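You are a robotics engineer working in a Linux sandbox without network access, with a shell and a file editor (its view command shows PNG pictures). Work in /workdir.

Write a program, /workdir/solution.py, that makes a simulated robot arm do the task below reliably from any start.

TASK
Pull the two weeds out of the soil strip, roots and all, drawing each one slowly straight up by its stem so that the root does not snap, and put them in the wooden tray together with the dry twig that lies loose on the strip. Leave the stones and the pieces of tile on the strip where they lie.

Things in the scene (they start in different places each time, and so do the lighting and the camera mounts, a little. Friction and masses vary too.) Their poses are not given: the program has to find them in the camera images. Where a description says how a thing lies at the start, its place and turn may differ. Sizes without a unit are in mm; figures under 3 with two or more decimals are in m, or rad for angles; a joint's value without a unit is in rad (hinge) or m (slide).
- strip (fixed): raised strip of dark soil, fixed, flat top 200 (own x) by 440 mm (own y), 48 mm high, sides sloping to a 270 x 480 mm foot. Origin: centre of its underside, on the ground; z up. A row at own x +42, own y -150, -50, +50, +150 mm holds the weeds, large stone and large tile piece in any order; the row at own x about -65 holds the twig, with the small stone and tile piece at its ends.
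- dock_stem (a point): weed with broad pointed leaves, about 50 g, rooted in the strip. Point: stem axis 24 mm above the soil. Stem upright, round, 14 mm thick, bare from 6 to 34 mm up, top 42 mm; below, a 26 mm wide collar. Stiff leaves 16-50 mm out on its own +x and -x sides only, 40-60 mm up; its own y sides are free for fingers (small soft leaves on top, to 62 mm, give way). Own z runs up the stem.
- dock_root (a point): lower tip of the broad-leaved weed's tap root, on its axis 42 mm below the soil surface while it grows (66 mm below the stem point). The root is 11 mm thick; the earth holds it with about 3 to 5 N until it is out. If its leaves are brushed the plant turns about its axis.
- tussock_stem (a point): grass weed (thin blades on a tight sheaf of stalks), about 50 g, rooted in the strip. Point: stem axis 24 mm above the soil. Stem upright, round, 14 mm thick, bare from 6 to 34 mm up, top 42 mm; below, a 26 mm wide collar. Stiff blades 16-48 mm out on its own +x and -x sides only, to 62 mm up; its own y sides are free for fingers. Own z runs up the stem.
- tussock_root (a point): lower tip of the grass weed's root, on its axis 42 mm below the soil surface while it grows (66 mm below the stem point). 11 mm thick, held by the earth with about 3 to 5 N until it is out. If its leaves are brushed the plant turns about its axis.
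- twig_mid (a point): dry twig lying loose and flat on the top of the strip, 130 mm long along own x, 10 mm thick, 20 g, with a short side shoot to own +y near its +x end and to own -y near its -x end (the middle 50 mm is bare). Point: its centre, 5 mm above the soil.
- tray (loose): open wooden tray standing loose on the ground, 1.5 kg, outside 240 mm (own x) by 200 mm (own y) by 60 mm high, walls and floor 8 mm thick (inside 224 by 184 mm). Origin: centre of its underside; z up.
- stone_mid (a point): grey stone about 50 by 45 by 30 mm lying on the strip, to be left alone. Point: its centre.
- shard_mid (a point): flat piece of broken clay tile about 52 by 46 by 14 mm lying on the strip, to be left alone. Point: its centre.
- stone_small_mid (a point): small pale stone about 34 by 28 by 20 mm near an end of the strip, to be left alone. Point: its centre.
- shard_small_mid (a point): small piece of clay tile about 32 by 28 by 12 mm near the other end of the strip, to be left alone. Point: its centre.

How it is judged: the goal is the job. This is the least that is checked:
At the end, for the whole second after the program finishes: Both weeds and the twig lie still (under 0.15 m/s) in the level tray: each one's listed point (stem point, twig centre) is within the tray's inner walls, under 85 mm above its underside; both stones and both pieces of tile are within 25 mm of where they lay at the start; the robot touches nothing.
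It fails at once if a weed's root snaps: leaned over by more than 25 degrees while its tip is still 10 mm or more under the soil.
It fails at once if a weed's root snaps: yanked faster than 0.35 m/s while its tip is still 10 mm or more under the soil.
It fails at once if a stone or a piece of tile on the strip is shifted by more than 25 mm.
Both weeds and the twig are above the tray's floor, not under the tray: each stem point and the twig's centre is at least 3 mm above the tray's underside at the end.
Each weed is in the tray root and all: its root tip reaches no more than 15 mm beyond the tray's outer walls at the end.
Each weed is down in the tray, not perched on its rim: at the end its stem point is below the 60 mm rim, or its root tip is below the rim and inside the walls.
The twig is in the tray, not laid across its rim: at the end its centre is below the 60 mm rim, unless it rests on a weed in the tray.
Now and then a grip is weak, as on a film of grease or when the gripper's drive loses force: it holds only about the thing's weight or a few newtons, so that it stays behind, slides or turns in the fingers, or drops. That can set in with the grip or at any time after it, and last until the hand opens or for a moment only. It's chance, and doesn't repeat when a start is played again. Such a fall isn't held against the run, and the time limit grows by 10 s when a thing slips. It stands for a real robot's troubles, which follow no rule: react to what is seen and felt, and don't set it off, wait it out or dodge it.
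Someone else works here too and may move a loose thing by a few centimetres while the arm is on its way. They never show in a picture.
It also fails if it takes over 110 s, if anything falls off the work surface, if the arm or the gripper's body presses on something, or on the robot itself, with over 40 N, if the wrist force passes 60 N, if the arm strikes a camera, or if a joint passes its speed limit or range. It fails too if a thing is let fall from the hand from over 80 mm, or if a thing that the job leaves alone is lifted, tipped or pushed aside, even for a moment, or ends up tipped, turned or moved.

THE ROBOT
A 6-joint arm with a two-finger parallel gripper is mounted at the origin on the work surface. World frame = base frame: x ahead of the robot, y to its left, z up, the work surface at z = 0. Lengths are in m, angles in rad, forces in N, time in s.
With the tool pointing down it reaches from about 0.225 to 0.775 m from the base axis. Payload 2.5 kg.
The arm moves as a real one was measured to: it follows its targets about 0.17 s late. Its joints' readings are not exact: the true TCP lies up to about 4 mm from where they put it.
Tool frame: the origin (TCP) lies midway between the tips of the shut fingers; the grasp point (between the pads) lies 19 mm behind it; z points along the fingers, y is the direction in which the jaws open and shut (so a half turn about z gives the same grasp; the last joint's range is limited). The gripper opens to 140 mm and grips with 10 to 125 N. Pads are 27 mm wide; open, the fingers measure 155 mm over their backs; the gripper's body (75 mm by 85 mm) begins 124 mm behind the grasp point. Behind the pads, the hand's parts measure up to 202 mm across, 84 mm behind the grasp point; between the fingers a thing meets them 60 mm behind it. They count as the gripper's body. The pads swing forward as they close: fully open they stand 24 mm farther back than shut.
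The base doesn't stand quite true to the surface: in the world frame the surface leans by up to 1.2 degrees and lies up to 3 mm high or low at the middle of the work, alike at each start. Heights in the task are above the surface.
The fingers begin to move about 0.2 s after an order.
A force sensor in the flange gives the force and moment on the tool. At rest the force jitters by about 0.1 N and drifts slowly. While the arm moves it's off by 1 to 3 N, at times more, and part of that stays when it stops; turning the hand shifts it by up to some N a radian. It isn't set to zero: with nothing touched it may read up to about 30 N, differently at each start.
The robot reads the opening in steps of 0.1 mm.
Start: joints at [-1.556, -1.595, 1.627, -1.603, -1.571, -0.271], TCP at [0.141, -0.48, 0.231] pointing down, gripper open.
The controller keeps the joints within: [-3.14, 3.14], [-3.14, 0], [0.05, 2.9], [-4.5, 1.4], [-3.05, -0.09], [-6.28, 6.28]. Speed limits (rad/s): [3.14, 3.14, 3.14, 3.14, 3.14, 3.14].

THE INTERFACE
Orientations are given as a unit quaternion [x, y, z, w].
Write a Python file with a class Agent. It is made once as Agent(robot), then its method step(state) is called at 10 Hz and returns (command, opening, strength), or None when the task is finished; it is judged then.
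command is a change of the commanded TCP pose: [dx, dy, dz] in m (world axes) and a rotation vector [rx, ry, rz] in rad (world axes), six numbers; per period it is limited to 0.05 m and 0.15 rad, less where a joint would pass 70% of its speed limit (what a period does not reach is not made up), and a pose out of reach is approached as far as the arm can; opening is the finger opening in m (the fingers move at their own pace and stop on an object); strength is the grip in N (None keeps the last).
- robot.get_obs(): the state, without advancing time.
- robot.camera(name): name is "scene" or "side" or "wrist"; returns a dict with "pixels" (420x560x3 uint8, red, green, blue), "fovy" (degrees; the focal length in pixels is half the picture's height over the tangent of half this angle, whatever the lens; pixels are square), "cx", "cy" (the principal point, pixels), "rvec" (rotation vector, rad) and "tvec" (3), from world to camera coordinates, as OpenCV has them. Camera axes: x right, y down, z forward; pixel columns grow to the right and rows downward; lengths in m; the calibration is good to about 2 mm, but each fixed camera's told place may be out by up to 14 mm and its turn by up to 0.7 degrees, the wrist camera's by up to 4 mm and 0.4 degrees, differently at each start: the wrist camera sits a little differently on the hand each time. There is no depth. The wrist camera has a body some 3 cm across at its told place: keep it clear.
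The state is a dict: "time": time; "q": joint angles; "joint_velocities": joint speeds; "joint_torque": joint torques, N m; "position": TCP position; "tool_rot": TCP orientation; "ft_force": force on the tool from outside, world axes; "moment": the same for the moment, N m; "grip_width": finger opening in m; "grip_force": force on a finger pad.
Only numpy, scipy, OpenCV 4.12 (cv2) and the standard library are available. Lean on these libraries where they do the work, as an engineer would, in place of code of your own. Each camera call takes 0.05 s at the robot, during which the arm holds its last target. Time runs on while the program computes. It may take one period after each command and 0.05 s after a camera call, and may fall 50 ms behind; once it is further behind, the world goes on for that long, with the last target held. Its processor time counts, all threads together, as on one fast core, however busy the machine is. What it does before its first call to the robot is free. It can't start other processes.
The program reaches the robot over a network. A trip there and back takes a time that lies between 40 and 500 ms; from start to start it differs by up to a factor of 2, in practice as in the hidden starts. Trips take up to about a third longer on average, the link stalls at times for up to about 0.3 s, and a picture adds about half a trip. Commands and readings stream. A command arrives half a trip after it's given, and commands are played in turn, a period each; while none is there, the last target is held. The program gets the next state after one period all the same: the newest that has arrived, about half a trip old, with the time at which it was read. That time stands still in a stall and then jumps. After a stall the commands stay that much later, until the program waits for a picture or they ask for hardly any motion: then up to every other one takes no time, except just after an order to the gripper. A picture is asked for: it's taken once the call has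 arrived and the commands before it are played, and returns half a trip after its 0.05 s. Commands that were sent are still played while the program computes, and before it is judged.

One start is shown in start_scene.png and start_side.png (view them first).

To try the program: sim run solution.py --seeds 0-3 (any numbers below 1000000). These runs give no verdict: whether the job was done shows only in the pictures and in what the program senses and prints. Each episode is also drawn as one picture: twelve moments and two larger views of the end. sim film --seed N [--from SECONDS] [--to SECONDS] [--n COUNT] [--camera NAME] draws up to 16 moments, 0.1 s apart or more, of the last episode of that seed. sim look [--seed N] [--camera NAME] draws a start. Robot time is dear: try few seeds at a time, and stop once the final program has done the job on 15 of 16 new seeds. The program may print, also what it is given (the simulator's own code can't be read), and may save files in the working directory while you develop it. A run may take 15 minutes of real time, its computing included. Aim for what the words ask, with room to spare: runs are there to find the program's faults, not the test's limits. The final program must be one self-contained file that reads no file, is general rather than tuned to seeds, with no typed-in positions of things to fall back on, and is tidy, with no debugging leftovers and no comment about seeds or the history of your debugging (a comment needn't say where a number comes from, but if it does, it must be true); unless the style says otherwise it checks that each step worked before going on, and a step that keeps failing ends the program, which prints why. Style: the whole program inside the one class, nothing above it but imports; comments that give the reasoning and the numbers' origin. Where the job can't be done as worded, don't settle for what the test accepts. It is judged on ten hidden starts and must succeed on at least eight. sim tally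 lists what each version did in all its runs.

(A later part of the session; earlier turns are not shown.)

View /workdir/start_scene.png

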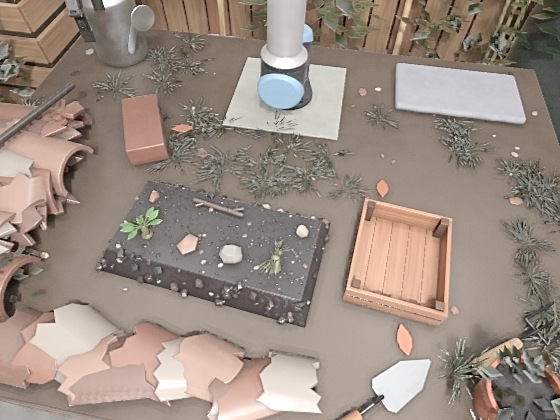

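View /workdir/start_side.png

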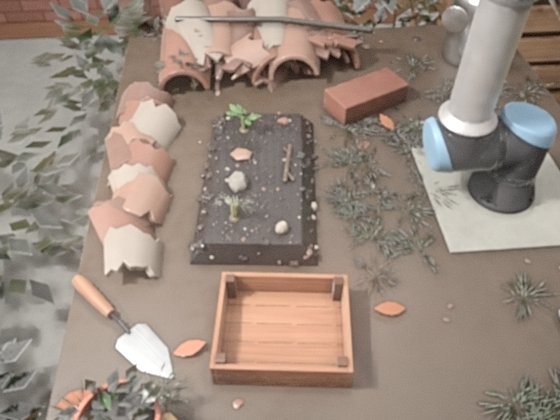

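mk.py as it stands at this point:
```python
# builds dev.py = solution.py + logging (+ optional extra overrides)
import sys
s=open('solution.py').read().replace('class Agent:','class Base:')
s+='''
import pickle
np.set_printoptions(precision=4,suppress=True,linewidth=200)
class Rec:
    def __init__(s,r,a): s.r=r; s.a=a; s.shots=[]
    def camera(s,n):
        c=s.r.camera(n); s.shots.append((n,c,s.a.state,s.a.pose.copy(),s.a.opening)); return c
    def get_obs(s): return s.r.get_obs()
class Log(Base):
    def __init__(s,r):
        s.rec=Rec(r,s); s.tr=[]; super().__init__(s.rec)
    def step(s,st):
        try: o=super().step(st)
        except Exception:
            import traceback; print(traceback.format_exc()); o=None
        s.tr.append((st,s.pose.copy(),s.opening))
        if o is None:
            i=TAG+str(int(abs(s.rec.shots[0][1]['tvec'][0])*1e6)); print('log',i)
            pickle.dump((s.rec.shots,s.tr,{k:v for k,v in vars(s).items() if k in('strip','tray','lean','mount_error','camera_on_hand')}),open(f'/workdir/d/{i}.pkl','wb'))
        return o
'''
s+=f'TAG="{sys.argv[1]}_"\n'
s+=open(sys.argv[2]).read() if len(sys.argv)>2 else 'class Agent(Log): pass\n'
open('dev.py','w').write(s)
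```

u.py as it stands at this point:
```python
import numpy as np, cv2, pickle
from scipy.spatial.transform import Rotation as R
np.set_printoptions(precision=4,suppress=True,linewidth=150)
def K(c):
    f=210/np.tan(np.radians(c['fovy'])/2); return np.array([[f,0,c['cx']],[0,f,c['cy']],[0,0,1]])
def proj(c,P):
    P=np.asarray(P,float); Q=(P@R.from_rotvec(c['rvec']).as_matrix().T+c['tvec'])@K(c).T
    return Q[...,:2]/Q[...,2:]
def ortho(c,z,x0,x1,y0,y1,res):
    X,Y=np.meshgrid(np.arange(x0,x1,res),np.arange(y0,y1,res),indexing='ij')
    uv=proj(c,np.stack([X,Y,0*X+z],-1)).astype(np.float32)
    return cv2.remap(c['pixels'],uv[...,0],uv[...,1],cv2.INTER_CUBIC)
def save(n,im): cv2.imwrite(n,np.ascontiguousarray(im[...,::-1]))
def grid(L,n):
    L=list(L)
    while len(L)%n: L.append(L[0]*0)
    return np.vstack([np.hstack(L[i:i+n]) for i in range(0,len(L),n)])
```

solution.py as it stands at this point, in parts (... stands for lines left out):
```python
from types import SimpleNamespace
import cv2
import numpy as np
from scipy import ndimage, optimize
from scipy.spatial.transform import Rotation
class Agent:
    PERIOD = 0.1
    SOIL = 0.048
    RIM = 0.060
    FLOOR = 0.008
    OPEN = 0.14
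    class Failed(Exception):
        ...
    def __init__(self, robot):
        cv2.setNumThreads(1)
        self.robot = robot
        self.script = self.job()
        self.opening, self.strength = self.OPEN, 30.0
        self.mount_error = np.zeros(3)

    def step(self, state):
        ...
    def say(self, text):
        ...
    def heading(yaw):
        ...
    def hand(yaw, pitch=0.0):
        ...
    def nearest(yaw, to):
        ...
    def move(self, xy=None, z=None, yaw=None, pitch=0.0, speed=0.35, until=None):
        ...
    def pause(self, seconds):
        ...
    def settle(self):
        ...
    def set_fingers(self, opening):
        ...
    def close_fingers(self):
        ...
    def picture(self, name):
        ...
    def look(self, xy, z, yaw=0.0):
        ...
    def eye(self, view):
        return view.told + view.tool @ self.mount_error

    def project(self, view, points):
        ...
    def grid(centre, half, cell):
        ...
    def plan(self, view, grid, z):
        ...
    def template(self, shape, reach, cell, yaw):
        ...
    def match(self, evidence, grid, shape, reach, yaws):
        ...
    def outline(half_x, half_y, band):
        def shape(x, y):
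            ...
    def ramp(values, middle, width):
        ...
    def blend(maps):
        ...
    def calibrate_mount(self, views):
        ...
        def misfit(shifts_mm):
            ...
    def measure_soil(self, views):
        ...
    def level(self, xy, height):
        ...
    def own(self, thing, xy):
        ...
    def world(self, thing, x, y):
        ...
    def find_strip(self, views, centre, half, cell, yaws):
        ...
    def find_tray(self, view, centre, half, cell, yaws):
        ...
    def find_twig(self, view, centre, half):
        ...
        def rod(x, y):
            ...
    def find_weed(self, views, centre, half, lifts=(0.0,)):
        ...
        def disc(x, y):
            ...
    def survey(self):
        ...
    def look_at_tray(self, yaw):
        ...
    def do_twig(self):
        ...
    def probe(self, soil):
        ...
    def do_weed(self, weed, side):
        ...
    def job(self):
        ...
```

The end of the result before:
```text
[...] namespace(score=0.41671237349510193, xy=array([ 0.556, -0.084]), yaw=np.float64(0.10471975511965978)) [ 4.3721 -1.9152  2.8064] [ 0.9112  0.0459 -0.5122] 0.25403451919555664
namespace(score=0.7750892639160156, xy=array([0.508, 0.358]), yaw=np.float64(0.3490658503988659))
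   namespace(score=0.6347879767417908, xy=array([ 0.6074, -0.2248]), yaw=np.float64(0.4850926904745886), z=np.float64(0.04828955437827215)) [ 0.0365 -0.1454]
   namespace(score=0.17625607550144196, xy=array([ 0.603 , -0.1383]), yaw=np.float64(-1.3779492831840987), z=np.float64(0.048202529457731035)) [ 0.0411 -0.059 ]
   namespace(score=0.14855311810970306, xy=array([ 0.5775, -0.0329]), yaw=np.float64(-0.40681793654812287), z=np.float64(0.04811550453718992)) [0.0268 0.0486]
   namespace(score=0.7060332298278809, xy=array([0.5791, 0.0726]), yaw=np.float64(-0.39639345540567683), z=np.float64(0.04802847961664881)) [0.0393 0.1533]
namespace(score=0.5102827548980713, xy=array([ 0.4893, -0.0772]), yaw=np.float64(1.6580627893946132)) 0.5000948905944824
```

```bash
cd /workdir; python3 mk.py b x_touch.py; sim run dev.py --seeds 0
```

```text
seed 0: ran (64.48 s, 0.68 s of it while the program computed)
  peaks (forces smoothed over 0.04 s; joint_speed as a share of its limit): {'wrist_N': 8.37, 'joint_speed': 0.54}
  printed:
      0.0 s  namespace(score=0.5609287023544312, xy=array([ 0.54, -0.12]), yaw=np.float64(-0.17453292519943295)) namespace(score=0.6868079304695129, xy=array([0.476, 0.378]), yaw=np.float64(0.17453292519943295))
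      5.3 s  namespace(score=0.4323071539402008, xy=array([ 0.544, -0.096]), yaw=np.float64(-0.13962634015954636)) [ 3.6831 -2.0888  4.7837] [ 1.232   0.5484 -0.3377]
      5.3 s  [namespace(score=0.1794617474079132, xy=array([ 0.5547, -0.2504]), yaw=np.float64(-0.9449971886363354), z=np.float64(0.04662471911380865)), namespace(score=0.5809193253517151, xy=array([ 0.5816, -0.1524]), yaw=np.float64(0.18750186641966785), z=np.float64(0.04787828546724194)), namespace(score=0.17281852662563324, xy=array([ 0.5885, -0.0423]), yaw=np.float64(-1.5360758214538897), z=np.float64(0.04913185182067523)), namespace(score=0.6132723093032837, xy=array([0.6105, 0.0437]), yaw=np.float64(-1.038109578922151), z=np.float64(0.05038541817410852))]
      5.3 s  namespace(score=0.4772278964519501, xy=array([ 0.4885, -0.067 ]), yaw=np.float64(1.3788101090755203))
      8.3 s  namespace(score=0.49464571475982666, xy=array([ 0.4875, -0.07  ]), yaw=np.float64(1.3788101090755203))
    3.3 3.3 [-0.4137  0.1417 -0.3518]
    2.6 2.6 [-0.2524  0.3122 -0.3769]
    1.9 1.9 [ 0.2125  0.2102 -0.5835]
    1.2 1.2 [-0.1887 -0.4218 -0.3542]
    0.5 0.5 [-0.1229  0.1598  0.1512]
    -0.2 0.2 [-3.1827  1.0981  7.5992]
     15.9 s  width 0.0074800000000000005
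     19.4 s  tray namespace(score=0.5949140191078186, xy=array([0.48 , 0.382]), yaw=np.float64(0.20943951023931953))
     24.3 s  tray namespace(score=0.6512550115585327, xy=array([0.48 , 0.382]), yaw=np.float64(0.20943951023931953))
     27.9 s  namespace(score=0.676289975643158, xy=array([0.6105, 0.0437]), yaw=np.float64(-0.8739746144962398), z=np.float64(0.05044301130989021)) moved [0. 0.] 0.16413496442591125
     31.9 s  width 0.0121
     37.6 s  tray namespace(score=0.6290594935417175, xy=array([0.478, 0.382]), yaw=np.float64(0.20943951023931953))
     42.9 s  tray namespace(score=0.7229732871055603, xy=array([0.478, 0.382]), yaw=np.float64(0.20943951023931953))
     47.1 s  namespace(score=0.5680809617042542, xy=array([ 0.5816, -0.1524]), yaw=np.float64(0.18384782991930357), z=np.float64(0.04793350680010743)) moved [0. 0.] -0.003654036500364277
     50.7 s  width 0.01221
     57.4 s  tray namespace(score=0.6335957646369934, xy=array([0.478, 0.382]), yaw=np.float64(0.20943951023931953))
     62.8 s  tray namespace(score=0.7259496450424194, xy=array([0.478, 0.382]), yaw=np.float64(0.20943951023931953))
    log b_3936
seed 0 drawn, picture: /workdir/pics/film_7_0.png
1 run
```

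```bash
cd /workdir; cat > show.py <<'E'
from u import *
import sys
L,T,V=pickle.load(open(f'd/{sys.argv[1]}.pkl','rb'))
ids=eval(sys.argv[2]) if len(sys.argv)>2 else range(5,len(L))
o=[]
for i in ids:
    im=L[i][1]['pixels'][:320].copy(); cv2.putText(im,f"{i} t={L[i][2]['time']:.1f}",(5,15),0,.5,(255,255,0),1); o.append(im)
save('m.png',grid(o,3))
E
python3 show.py b_3936; python3 -c "
from u import *
L,T,V=pickle.load(open('d/b_3936.pkl','rb'))
for st,p,op in T:
  if 29.5<st['time']<36 or 38.5<st['time']<42: print(round(st['time'],2),p[2].round(4),st['position'][2].round(4),st['ft_force'].round(1),op,round(st['grip_width'],4),round(st['grip_force'],1))
"
```

View /workdir/m.png

View /workdir/pics/film_7_0.png

```text
29.52 0.0967 0.138 [ 0.2  6.6 -9.7] 0.05 0.0501 0.0
29.62 0.0876 0.1342 [  0.6   6.4 -10.2] 0.05 0.0501 0.0
29.73 0.0793 0.1287 [ 0.8  6.3 -9.2] 0.05 0.0501 0.0
29.82 0.0723 0.1215 [ 1.   6.9 -8.5] 0.05 0.0501 0.0
29.93 0.0669 0.1133 [ 1.2  6.  -9.7] 0.05 0.0501 0.0
30.02 0.0636 0.1043 [ 0.8  5.7 -8.9] 0.05 0.0501 0.0
30.12 0.0624 0.0951 [ 0.4  6.4 -8.4] 0.05 0.0501 0.0
30.15 0.0624 0.0929 [ 0.3  5.8 -8.7] 0.05 0.0501 0.0
30.15 0.0624 0.0929 [ 0.3  5.8 -8.7] 0.05 0.0501 0.0
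30.43 0.0624 0.0719 [ 1.4  5.6 -9.7] 0.05 0.0501 0.0
30.52 0.0624 0.0671 [ 0.9  5.2 -9.2] 0.05 0.0501 0.0
30.62 0.0624 0.0642 [ 0.4  5.4 -9.5] 0.05 0.0501 0.0
30.73 0.0624 0.063 [ 0.8  5.9 -9. ] 0.05 0.0501 0.0
30.82 0.0624 0.0626 [ 0.9  5.8 -8.6] 0.0 0.0501 0.0
31.27 0.0624 0.0624 [ 0.9  5.7 -8.6] 0.0 0.0501 0.0
31.36 0.0624 0.0624 [ 0.8  5.9 -8.3] 0.0 0.0501 0.0
31.47 0.0624 0.0624 [ 0.5  6.1 -8.4] 0.0 0.0501 0.0
31.57 0.0624 0.0624 [ 0.8  5.7 -8.2] 0.0 0.036 0.0
31.67 0.0624 0.0624 [ 1.   5.4 -9.7] 0.0 0.0121 31.8
31.77 0.0624 0.0624 [ 1.2  5.5 -9.1] 0.0 0.0121 29.9
31.87 0.0627 0.0624 [ 1.   5.4 -9.1] 0.0 0.0121 29.9
32.23 0.0634 0.0624 [ 0.8  5.6 -9. ] 0.0 0.0121 29.9
32.33 0.0647 0.0624 [ 0.9  5.5 -9. ] 0.0 0.0121 29.9
32.42 0.0663 0.0625 [  1.8   5.4 -10.5] 0.0 0.0121 29.9
32.52 0.0685 0.0627 [  1.2   5.5 -10.8] 0.0 0.0121 29.9
32.62 0.071 0.0635 [  0.6   5.  -11.2] 0.0 0.0121 29.9
32.73 0.0739 0.0647 [  1.    5.4 -10.6] 0.0 0.0121 29.9
32.83 0.0771 0.0664 [  0.4   5.1 -11. ] 0.0 0.0121 29.9
32.92 0.0805 0.0685 [ -0.2   5.1 -11.5] 0.0 0.0121 29.9
33.02 0.0842 0.071 [  0.6   5.9 -11.9] 0.0 0.0121 29.9
33.12 0.088 0.0736 [  1.    6.1 -11.4] 0.0 0.0121 29.9
33.23 0.092 0.077 [  1.6   5.6 -12.2] 0.0 0.0121 29.9
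33.33 0.0959 0.0805 [  1.8   5.7 -12. ] 0.0 0.0121 29.9
33.42 0.0998 0.0841 [  0.9   5.5 -11.4] 0.0 0.0121 29.9
33.52 0.1037 0.0879 [  0.4   6.7 -10.7] 0.0 0.0121 30.0
33.62 0.1074 0.0916 [  1.2   6.3 -11.2] 0.0 0.0121 30.0
33.73 0.1108 0.0959 [  0.4   6.5 -10.3] 0.0 0.0121 30.0
33.83 0.114 0.0998 [ 1.6  5.6 -9.8] 0.0 0.0121 30.0
33.92 0.1169 0.1036 [ 0.8  5.5 -9.7] 0.0 0.0121 30.0
34.02 0.1194 0.1072 [  0.2   5.2 -10.2] 0.0 0.0121 30.0
34.12 0.1215 0.1107 [  0.7   5.7 -10.2] 0.0 0.0121 30.0
34.23 0.1232 0.1139 [  0.7   5.3 -10.8] 0.0 0.0121 30.0
34.33 0.1245 0.1167 [  1.    5.8 -11.2] 0.0 0.0121 30.0
34.42 0.1252 0.1192 [  1.1   5.  -10.6] 0.0 0.0121 30.0
34.52 0.1254 0.1213 [ 0.8  6.  -9.6] 0.0 0.0121 30.0
34.62 0.1291 0.123 [  0.6   5.9 -10.1] 0.0 0.0121 30.0
34.73 0.1392 0.1242 [ 1.   6.2 -9.9] 0.0 0.0121 30.0
34.83 0.1529 0.1249 [  0.8   5.9 -10.2] 0.0 0.0121 30.0
34.92 0.1667 0.1265 [  1.5   5.7 -11.1] 0.0 0.0121 30.0
35.02 0.1768 0.1316 [  0.8   6.2 -12.1] 0.0 0.0121 30.0
35.12 0.1804 0.1412 [  1.3   5.3 -11.4] 0.0 0.0121 30.0
35.23 0.1809 0.1536 [  0.9   5.3 -10.3] 0.0 0.0121 30.0
35.58 0.1822 0.1794 [  0.9   5.1 -10. ] 0.0 0.0121 30.0
35.68 0.1844 0.1801 [  0.8   5.2 -10.9] 0.0 0.0121 30.0
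35.78 0.1874 0.1805 [  1.1   4.7 -10.6] 0.0 0.0121 30.0
35.88 0.1911 0.181 [  0.7   4.5 -10.6] 0.0 0.0121 30.0
35.98 0.1953 0.1825 [ 1.7  4.6 -9.5] 0.0 0.0121 30.0
38.54 0.1387 0.179 [-2.6  1.4 -8.4] 0.0 0.0121 30.1
38.64 0.135 0.1608 [-2.1  3.2 -9.4] 0.0 0.0121 30.1
38.74 0.1291 0.1481 [-1.9  2.4 -9.3] 0.0 0.0121 30.1
38.84 0.1214 0.1418 [-2.9  1.7 -8.2] 0.0 0.0121 30.1
38.94 0.1124 0.1382 [-1.8  3.1 -8.3] 0.0 0.0121 30.1
39.04 0.1027 0.134 [-3.1  2.5 -7.7] 0.0 0.0121 30.1
39.14 0.0931 0.1281 [-3.2  2.8 -7.4] 0.0 0.0121 30.1
39.24 0.0841 0.1205 [-3.9  2.2 -7.3] 0.0 0.0121 30.1
39.34 0.0764 0.1118 [-3.3  3.2 -7.4] 0.0 0.0121 30.1
39.44 0.0705 0.1025 [-3.2  1.5 -6.9] 0.0 0.0121 30.1
39.54 0.0667 0.0931 [-2.9  1.7 -7.7] 0.0 0.0121 30.1
39.64 0.0655 0.0845 [-2.4  3.  -7.6] 0.0 0.0121 30.1
39.74 0.0655 0.077 [-2.7  1.7 -7.8] 0.0 0.0121 30.1
39.84 0.0655 0.0713 [-3.2  2.7 -7.9] 0.0 0.0121 30.1
39.94 0.0655 0.0678 [-2.5  2.3 -8.4] 0.0 0.0121 30.1
40.04 0.0655 0.0662 [-2.9  2.3 -8.1] 0.0 0.0121 30.1
40.14 0.0655 0.0656 [-2.8  1.8 -8. ] 0.07 0.0121 30.1
40.24 0.0655 0.0655 [-2.9  2.1 -8. ] 0.07 0.0121 30.1
40.34 0.0655 0.0654 [-3.1  1.7 -8. ] 0.07 0.0121 30.1
40.44 0.0655 0.0654 [-3.   1.7 -8.1] 0.07 0.0121 30.1
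40.53 0.0655 0.0654 [-2.8  2.  -7.5] 0.07 0.022 0.0
40.64 0.0655 0.0655 [-2.9  2.3 -7.6] 0.07 0.0491 0.0
40.74 0.0655 0.0655 [-2.8  2.1 -7.3] 0.07 0.0696 0.0
40.84 0.0655 0.0655 [-3.3  2.3 -7.4] 0.07 0.07 0.0
40.94 0.0655 0.0655 [-3.   2.3 -7.4] 0.07 0.07 0.0
41.04 0.0689 0.0655 [-3.   2.7 -7.2] 0.07 0.07 0.0
41.14 0.0786 0.0655 [-3.1  2.2 -7.4] 0.07 0.07 0.0
41.24 0.0933 0.0655 [-3.   2.5 -7.4] 0.07 0.07 0.0
41.34 0.1105 0.0667 [-2.9  2.4 -8.5] 0.07 0.07 0.0
41.44 0.1277 0.0715 [-3.4  2.2 -9. ] 0.07 0.07 0.0
41.54 0.1423 0.0812 [-3.4  1.8 -7.7] 0.07 0.07 0.0
41.63 0.1521 0.0938 [-3.8  2.  -8.5] 0.07 0.07 0.0
41.74 0.1555 0.1111 [-2.3  1.9 -7.6] 0.07 0.07 0.0
41.84 0.1587 0.1271 [-4.   1.1 -7.8] 0.07 0.07 0.0
41.94 0.1679 0.1406 [-2.6  1.  -7. ] 0.07 0.07 0.0
```

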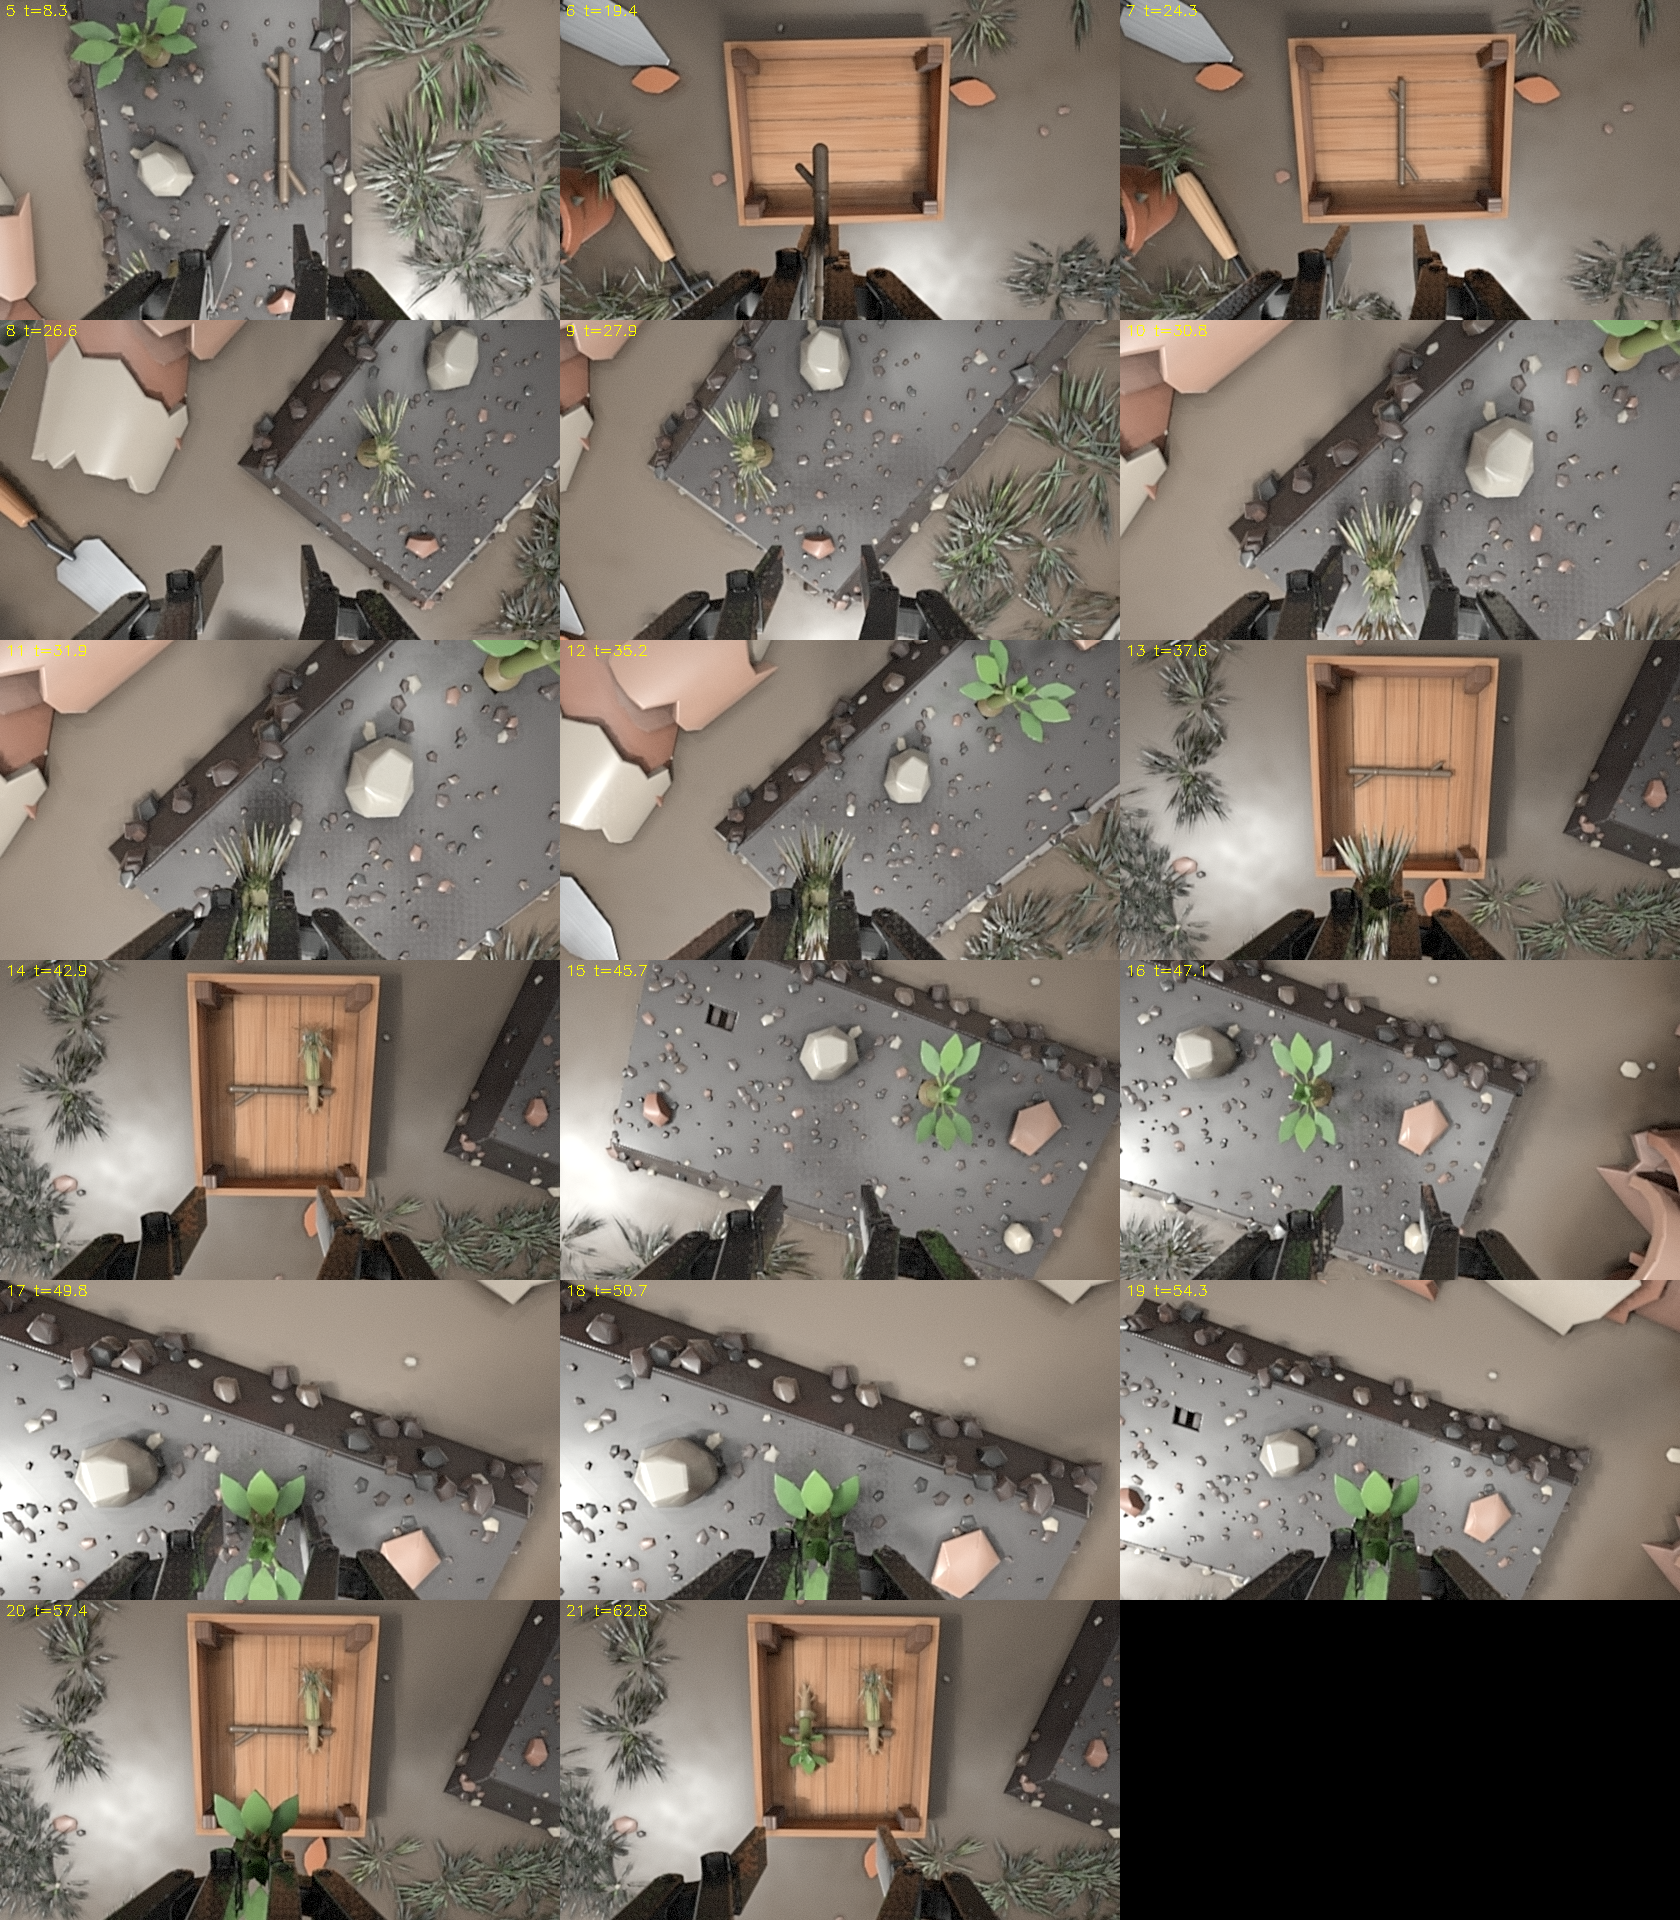

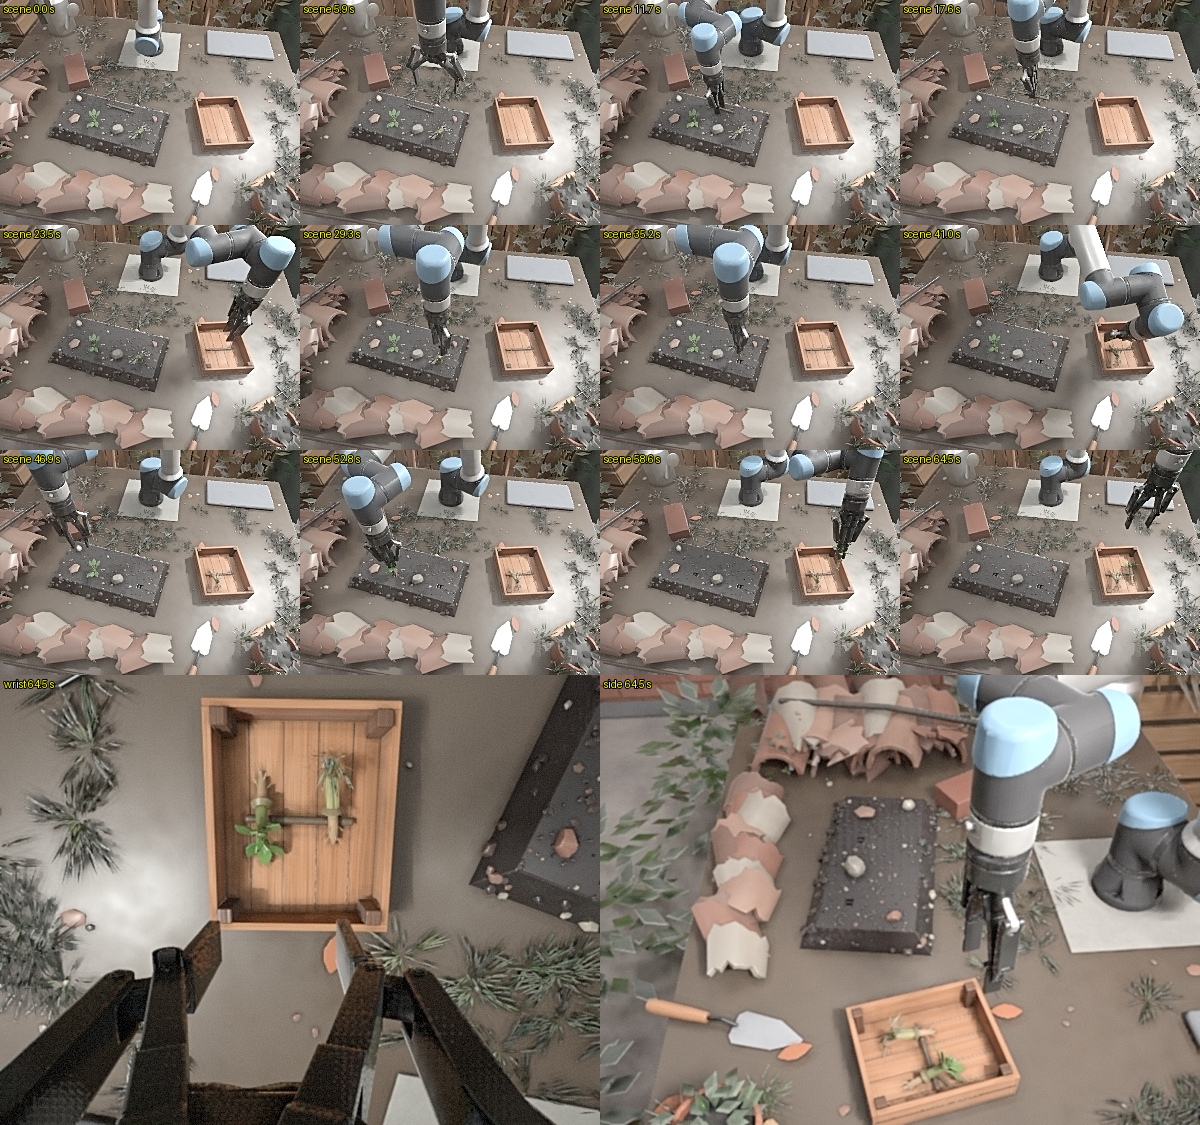

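```bash
cd /workdir; cat > x_drop.py <<'E'
class Agent(Log):
    def probe(s,soil):
        yield from s.pause(0.3)
        f0=s.state['ft_force'].copy()
        for k in range(12):
            yield from s.move(z=s.pose[2]-0.0007); yield from s.pause(0.5)
            f=s.state['ft_force']-f0
            if f[2]>3: break
        print('touch',round((s.state['position'][2]-soil)*1000,1),f)
        yield from s.move(z=s.pose[2]+0.003); yield from s.pause(0.3)
    def three(s,xy):
        yield from s.move(z=0.2)
        for d in ((0,0),(-0.06,0.07),(-0.06,-0.07)):
            yield from s.look(xy+np.array(d)+[0.03,0],0.18,0.0)
        print('views',len(s.rec.shots)-3,xy)
    def spot(s,k):
        return [s.world(s.strip,-0.01,0.1),s.world(s.strip,0.0,0.235),(s.world(s.strip,0.03,0.24)+s.world(s.tray,0.05,-0.1))/2,s.world(s.tray,0,-0.1),s.world(s.tray,-0.09,0.0),s.world(s.strip,0.03,0.19)][k]
    def job(s):
        forward = Rotation.from_quat(s.state["tool_rot"]).apply([1, 0, 0])
        s.pose = np.r_[s.state["position"], np.arctan2(forward[1], forward[0]), 0.0]
        s.say=lambda t:None
        yield from s.survey()
        key=int(abs(s.rec.shots[0][1]['tvec'][0])*1e6)
        plan={32302:(2,(0.02,0),(0.036,None)),804:(1,(None,3),(0.047,None)),45874:(3,(0.03,2),(None,5)),22888:(2,(None,1),(None,4))}[key]
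        yaw = s.nearest(s.twig.yaw, -np.pi / 2); s.opening=0.04
        view = yield from s.look(s.twig.xy, 0.15, yaw)
        twig = s.find_twig(view, s.twig.xy, 0.11); soil = s.level(twig.xy, s.SOIL)
        yield from s.move(twig.xy, soil + 0.04, s.nearest(twig.yaw, yaw)); yield from s.move(z=soil + 0.005, speed=0.06); yield from s.settle()
        yield from s.probe(soil); print((yield from s.close_fingers()))
        yield from s.move(z=0.13); yield from s.move(s.spot(plan[0]),0.11,yaw+0.7); yield from s.set_fingers(0.05)
        yield from s.three(s.spot(plan[0]))
        for weed,(part,k) in zip(s.weeds,plan[1:]):
            yaw=s.nearest(weed.yaw,0)
            for lift in ([part] if part else [])+([0.13] if k is not None else []):
                yield from s.move(weed.xy, 0.16, yaw); yield from s.move(z=weed.z+0.012,speed=0.1); yield from s.settle()
                print((yield from s.close_fingers()))
                yield from s.move(z=weed.z+0.012+lift,speed=0.06)
                at=weed.xy
                if lift>0.1: at=s.spot(k); yield from s.move(at,0.165)
                else: weed.z+=lift
                yield from s.set_fingers(0.05); yield from s.pause(.3)
                yield from s.three(at)
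E
python3 mk.py c x_drop.py; sim run dev.py --seeds 1-4
```

```text
seed 1: ran (61.88 s, 0.58 s of it while the program computed)
  peaks (forces smoothed over 0.04 s; joint_speed as a share of its limit): {'wrist_N': 7.24, 'joint_speed': 0.39}
  printed:
    touch -1.0 [-3.3758  0.8487  6.5323]
    0.0074800000000000005
    views 6 [0.5101 0.2708]
    0.01221
    views 9 [ 0.5873 -0.0738]
    0.01221
    views 12 [0.5145 0.0652]
    0.01221
    views 15 [ 0.6009 -0.1736]
    log c_32302
seed 2: ran (50.6 s, 0.62 s of it while the program computed)
  peaks (forces smoothed over 0.04 s; joint_speed as a share of its limit): {'wrist_N': 5.78, 'joint_speed': 0.38}; upsets: ['tray was moved 19 mm at 32.3 s']
  printed:
    touch 1.1 [-1.9062  1.6684  4.8864]
    0.007370000000000001
    views 6 [0.5315 0.1501]
    0.01221
    views 9 [0.5429 0.2649]
    0.01221
    views 12 [ 0.6069 -0.2248]
    log c_804
seed 3: ran (63.23 s, 0.59 s of it while the program computed)
  peaks (forces smoothed over 0.04 s; joint_speed as a share of its limit): {'wrist_N': 7.89, 'joint_speed': 0.42}; upsets: ['tray was moved 25 mm at 17.0 s']
  printed:
    touch 1.8 [-2.3656  1.722   7.0426]
    0.0074800000000000005
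    views 6 [0.5675 0.3093]
    0.012320000000000001
    views 9 [ 0.559 -0.149]
    0.0121
    views 12 [0.5799 0.232 ]
    0.012320000000000001
    views 15 [0.546 0.086]
    log c_45874
seed 4: ran (54.68 s, 0.61 s of it while the program computed)
  peaks (forces smoothed over 0.04 s; joint_speed as a share of its limit): {'wrist_N': 11.03, 'joint_speed': 0.36}
  printed:
    touch 0.6 [-3.2741  2.0801  9.6859]
    0.0074800000000000005
    views 6 [0.5574 0.2375]
    0.01221
    views 9 [0.5724 0.1584]
    0.012320000000000001
    views 12 [0.3625 0.3986]
    log c_22888
seed 1 drawn, picture: /workdir/pics/film_11_1.png
seed 2 drawn, picture: /workdir/pics/film_11_2.png
seed 3 drawn, picture: /workdir/pics/film_11_3.png
seed 4 drawn, picture: /workdir/pics/film_11_4.png
4 run
```

```bash
cd /workdir; python3 -c "
from u import *
o=[];o2=[]
for f in ('c_32302','c_804','c_45874','c_22888'):
  L,T,V=pickle.load(open(f'd/{f}.pkl','rb')); print(V['mount_error'],V['lean'])
  for i in range(6,len(L),3):
    im=cv2.resize(L[i][1]['pixels'][30:240,160:400],None,fx=1.75,fy=1.75,interpolation=cv2.INTER_CUBIC); cv2.putText(im,f'{f} {i}',(5,15),0,.5,(255,255,0),1); o.append(im)
    lab=cv2.cvtColor(im.astype(np.float32)/255,cv2.COLOR_RGB2Lab)
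    o2.append(cv2.applyColorMap(np.clip(40+9*(lab[...,2]-1.5*np.maximum(lab[...,1]-3,0)),0,255).astype(np.uint8),cv2.COLORMAP_TURBO)[...,::-1])
save('m.png',grid(o,4));save('m2.png',grid(o2,4))"
```

View /workdir/m.png

View /workdir/m2.png

```text
[0.0035 0.0023 0.0024] [ 0.015   0.0074 -0.0002]
[ 0.0046 -0.002   0.0028] [ 0.0197 -0.001  -0.0008]
[ 0.002  -0.0011  0.0055] [ 0.0105  0.0079 -0.0022]
[ 0.0007 -0.0009 -0.0005] [ 0.0106  0.0061 -0.0005]
```

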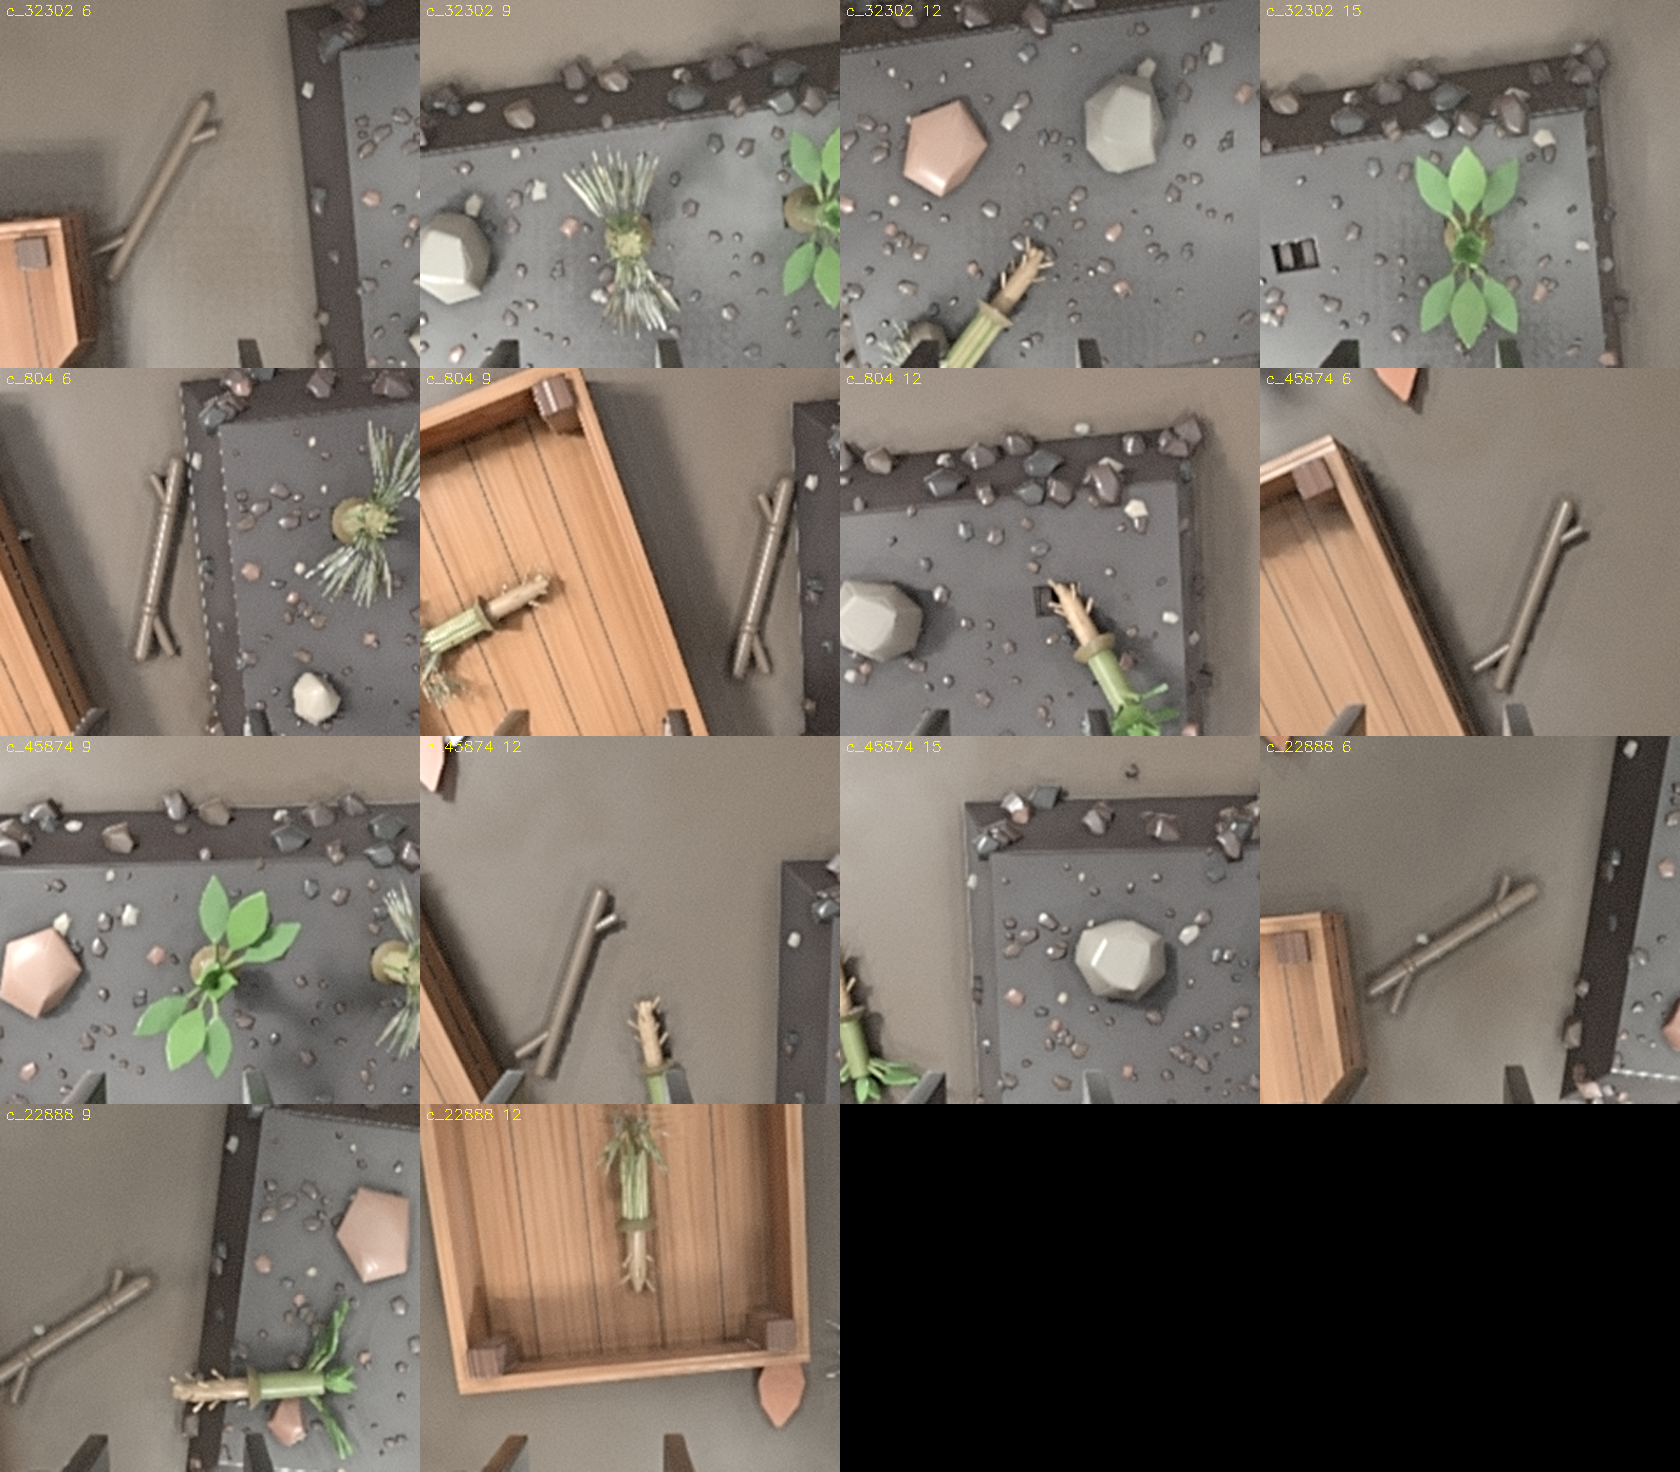

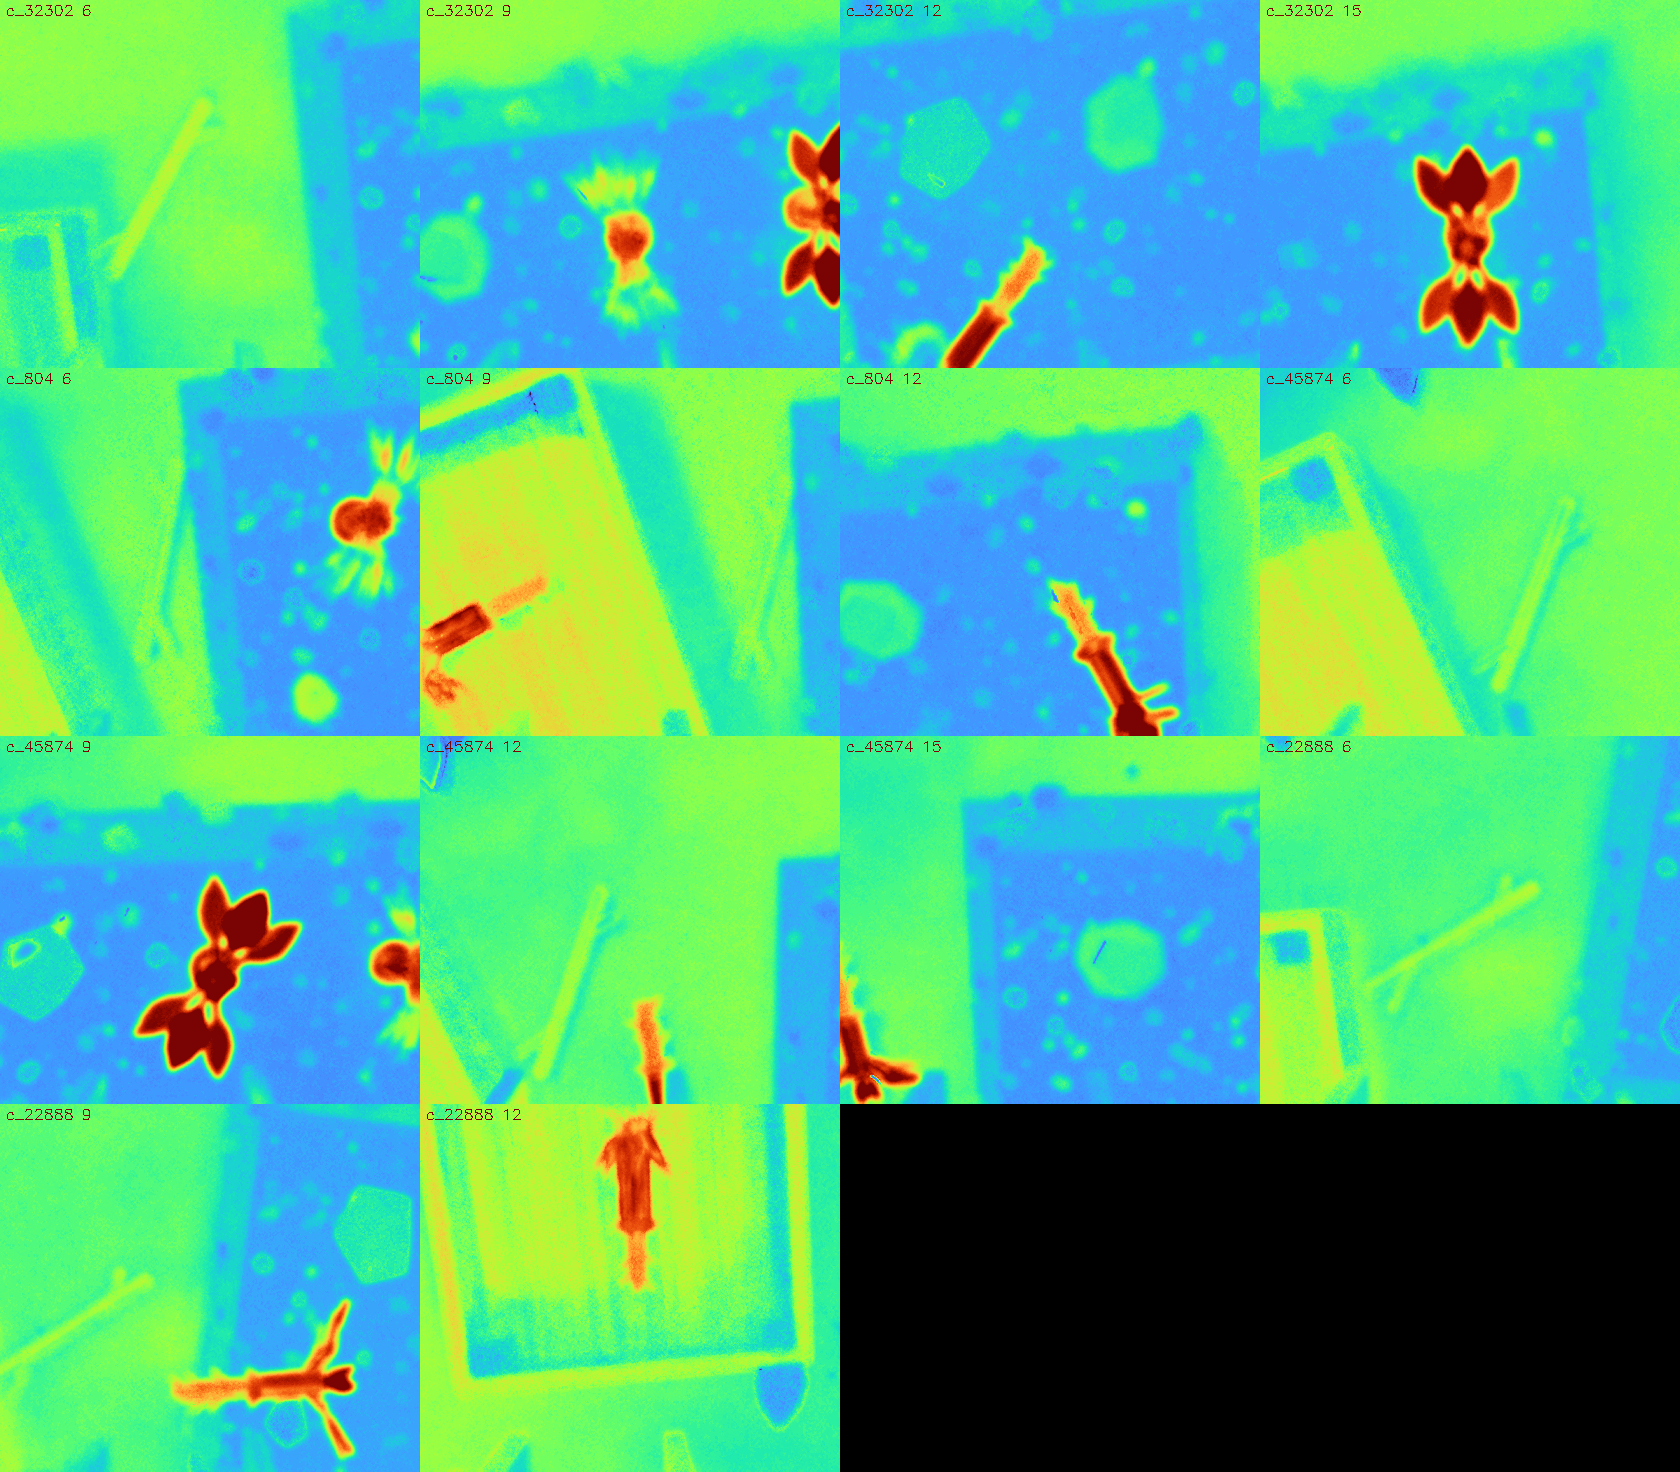

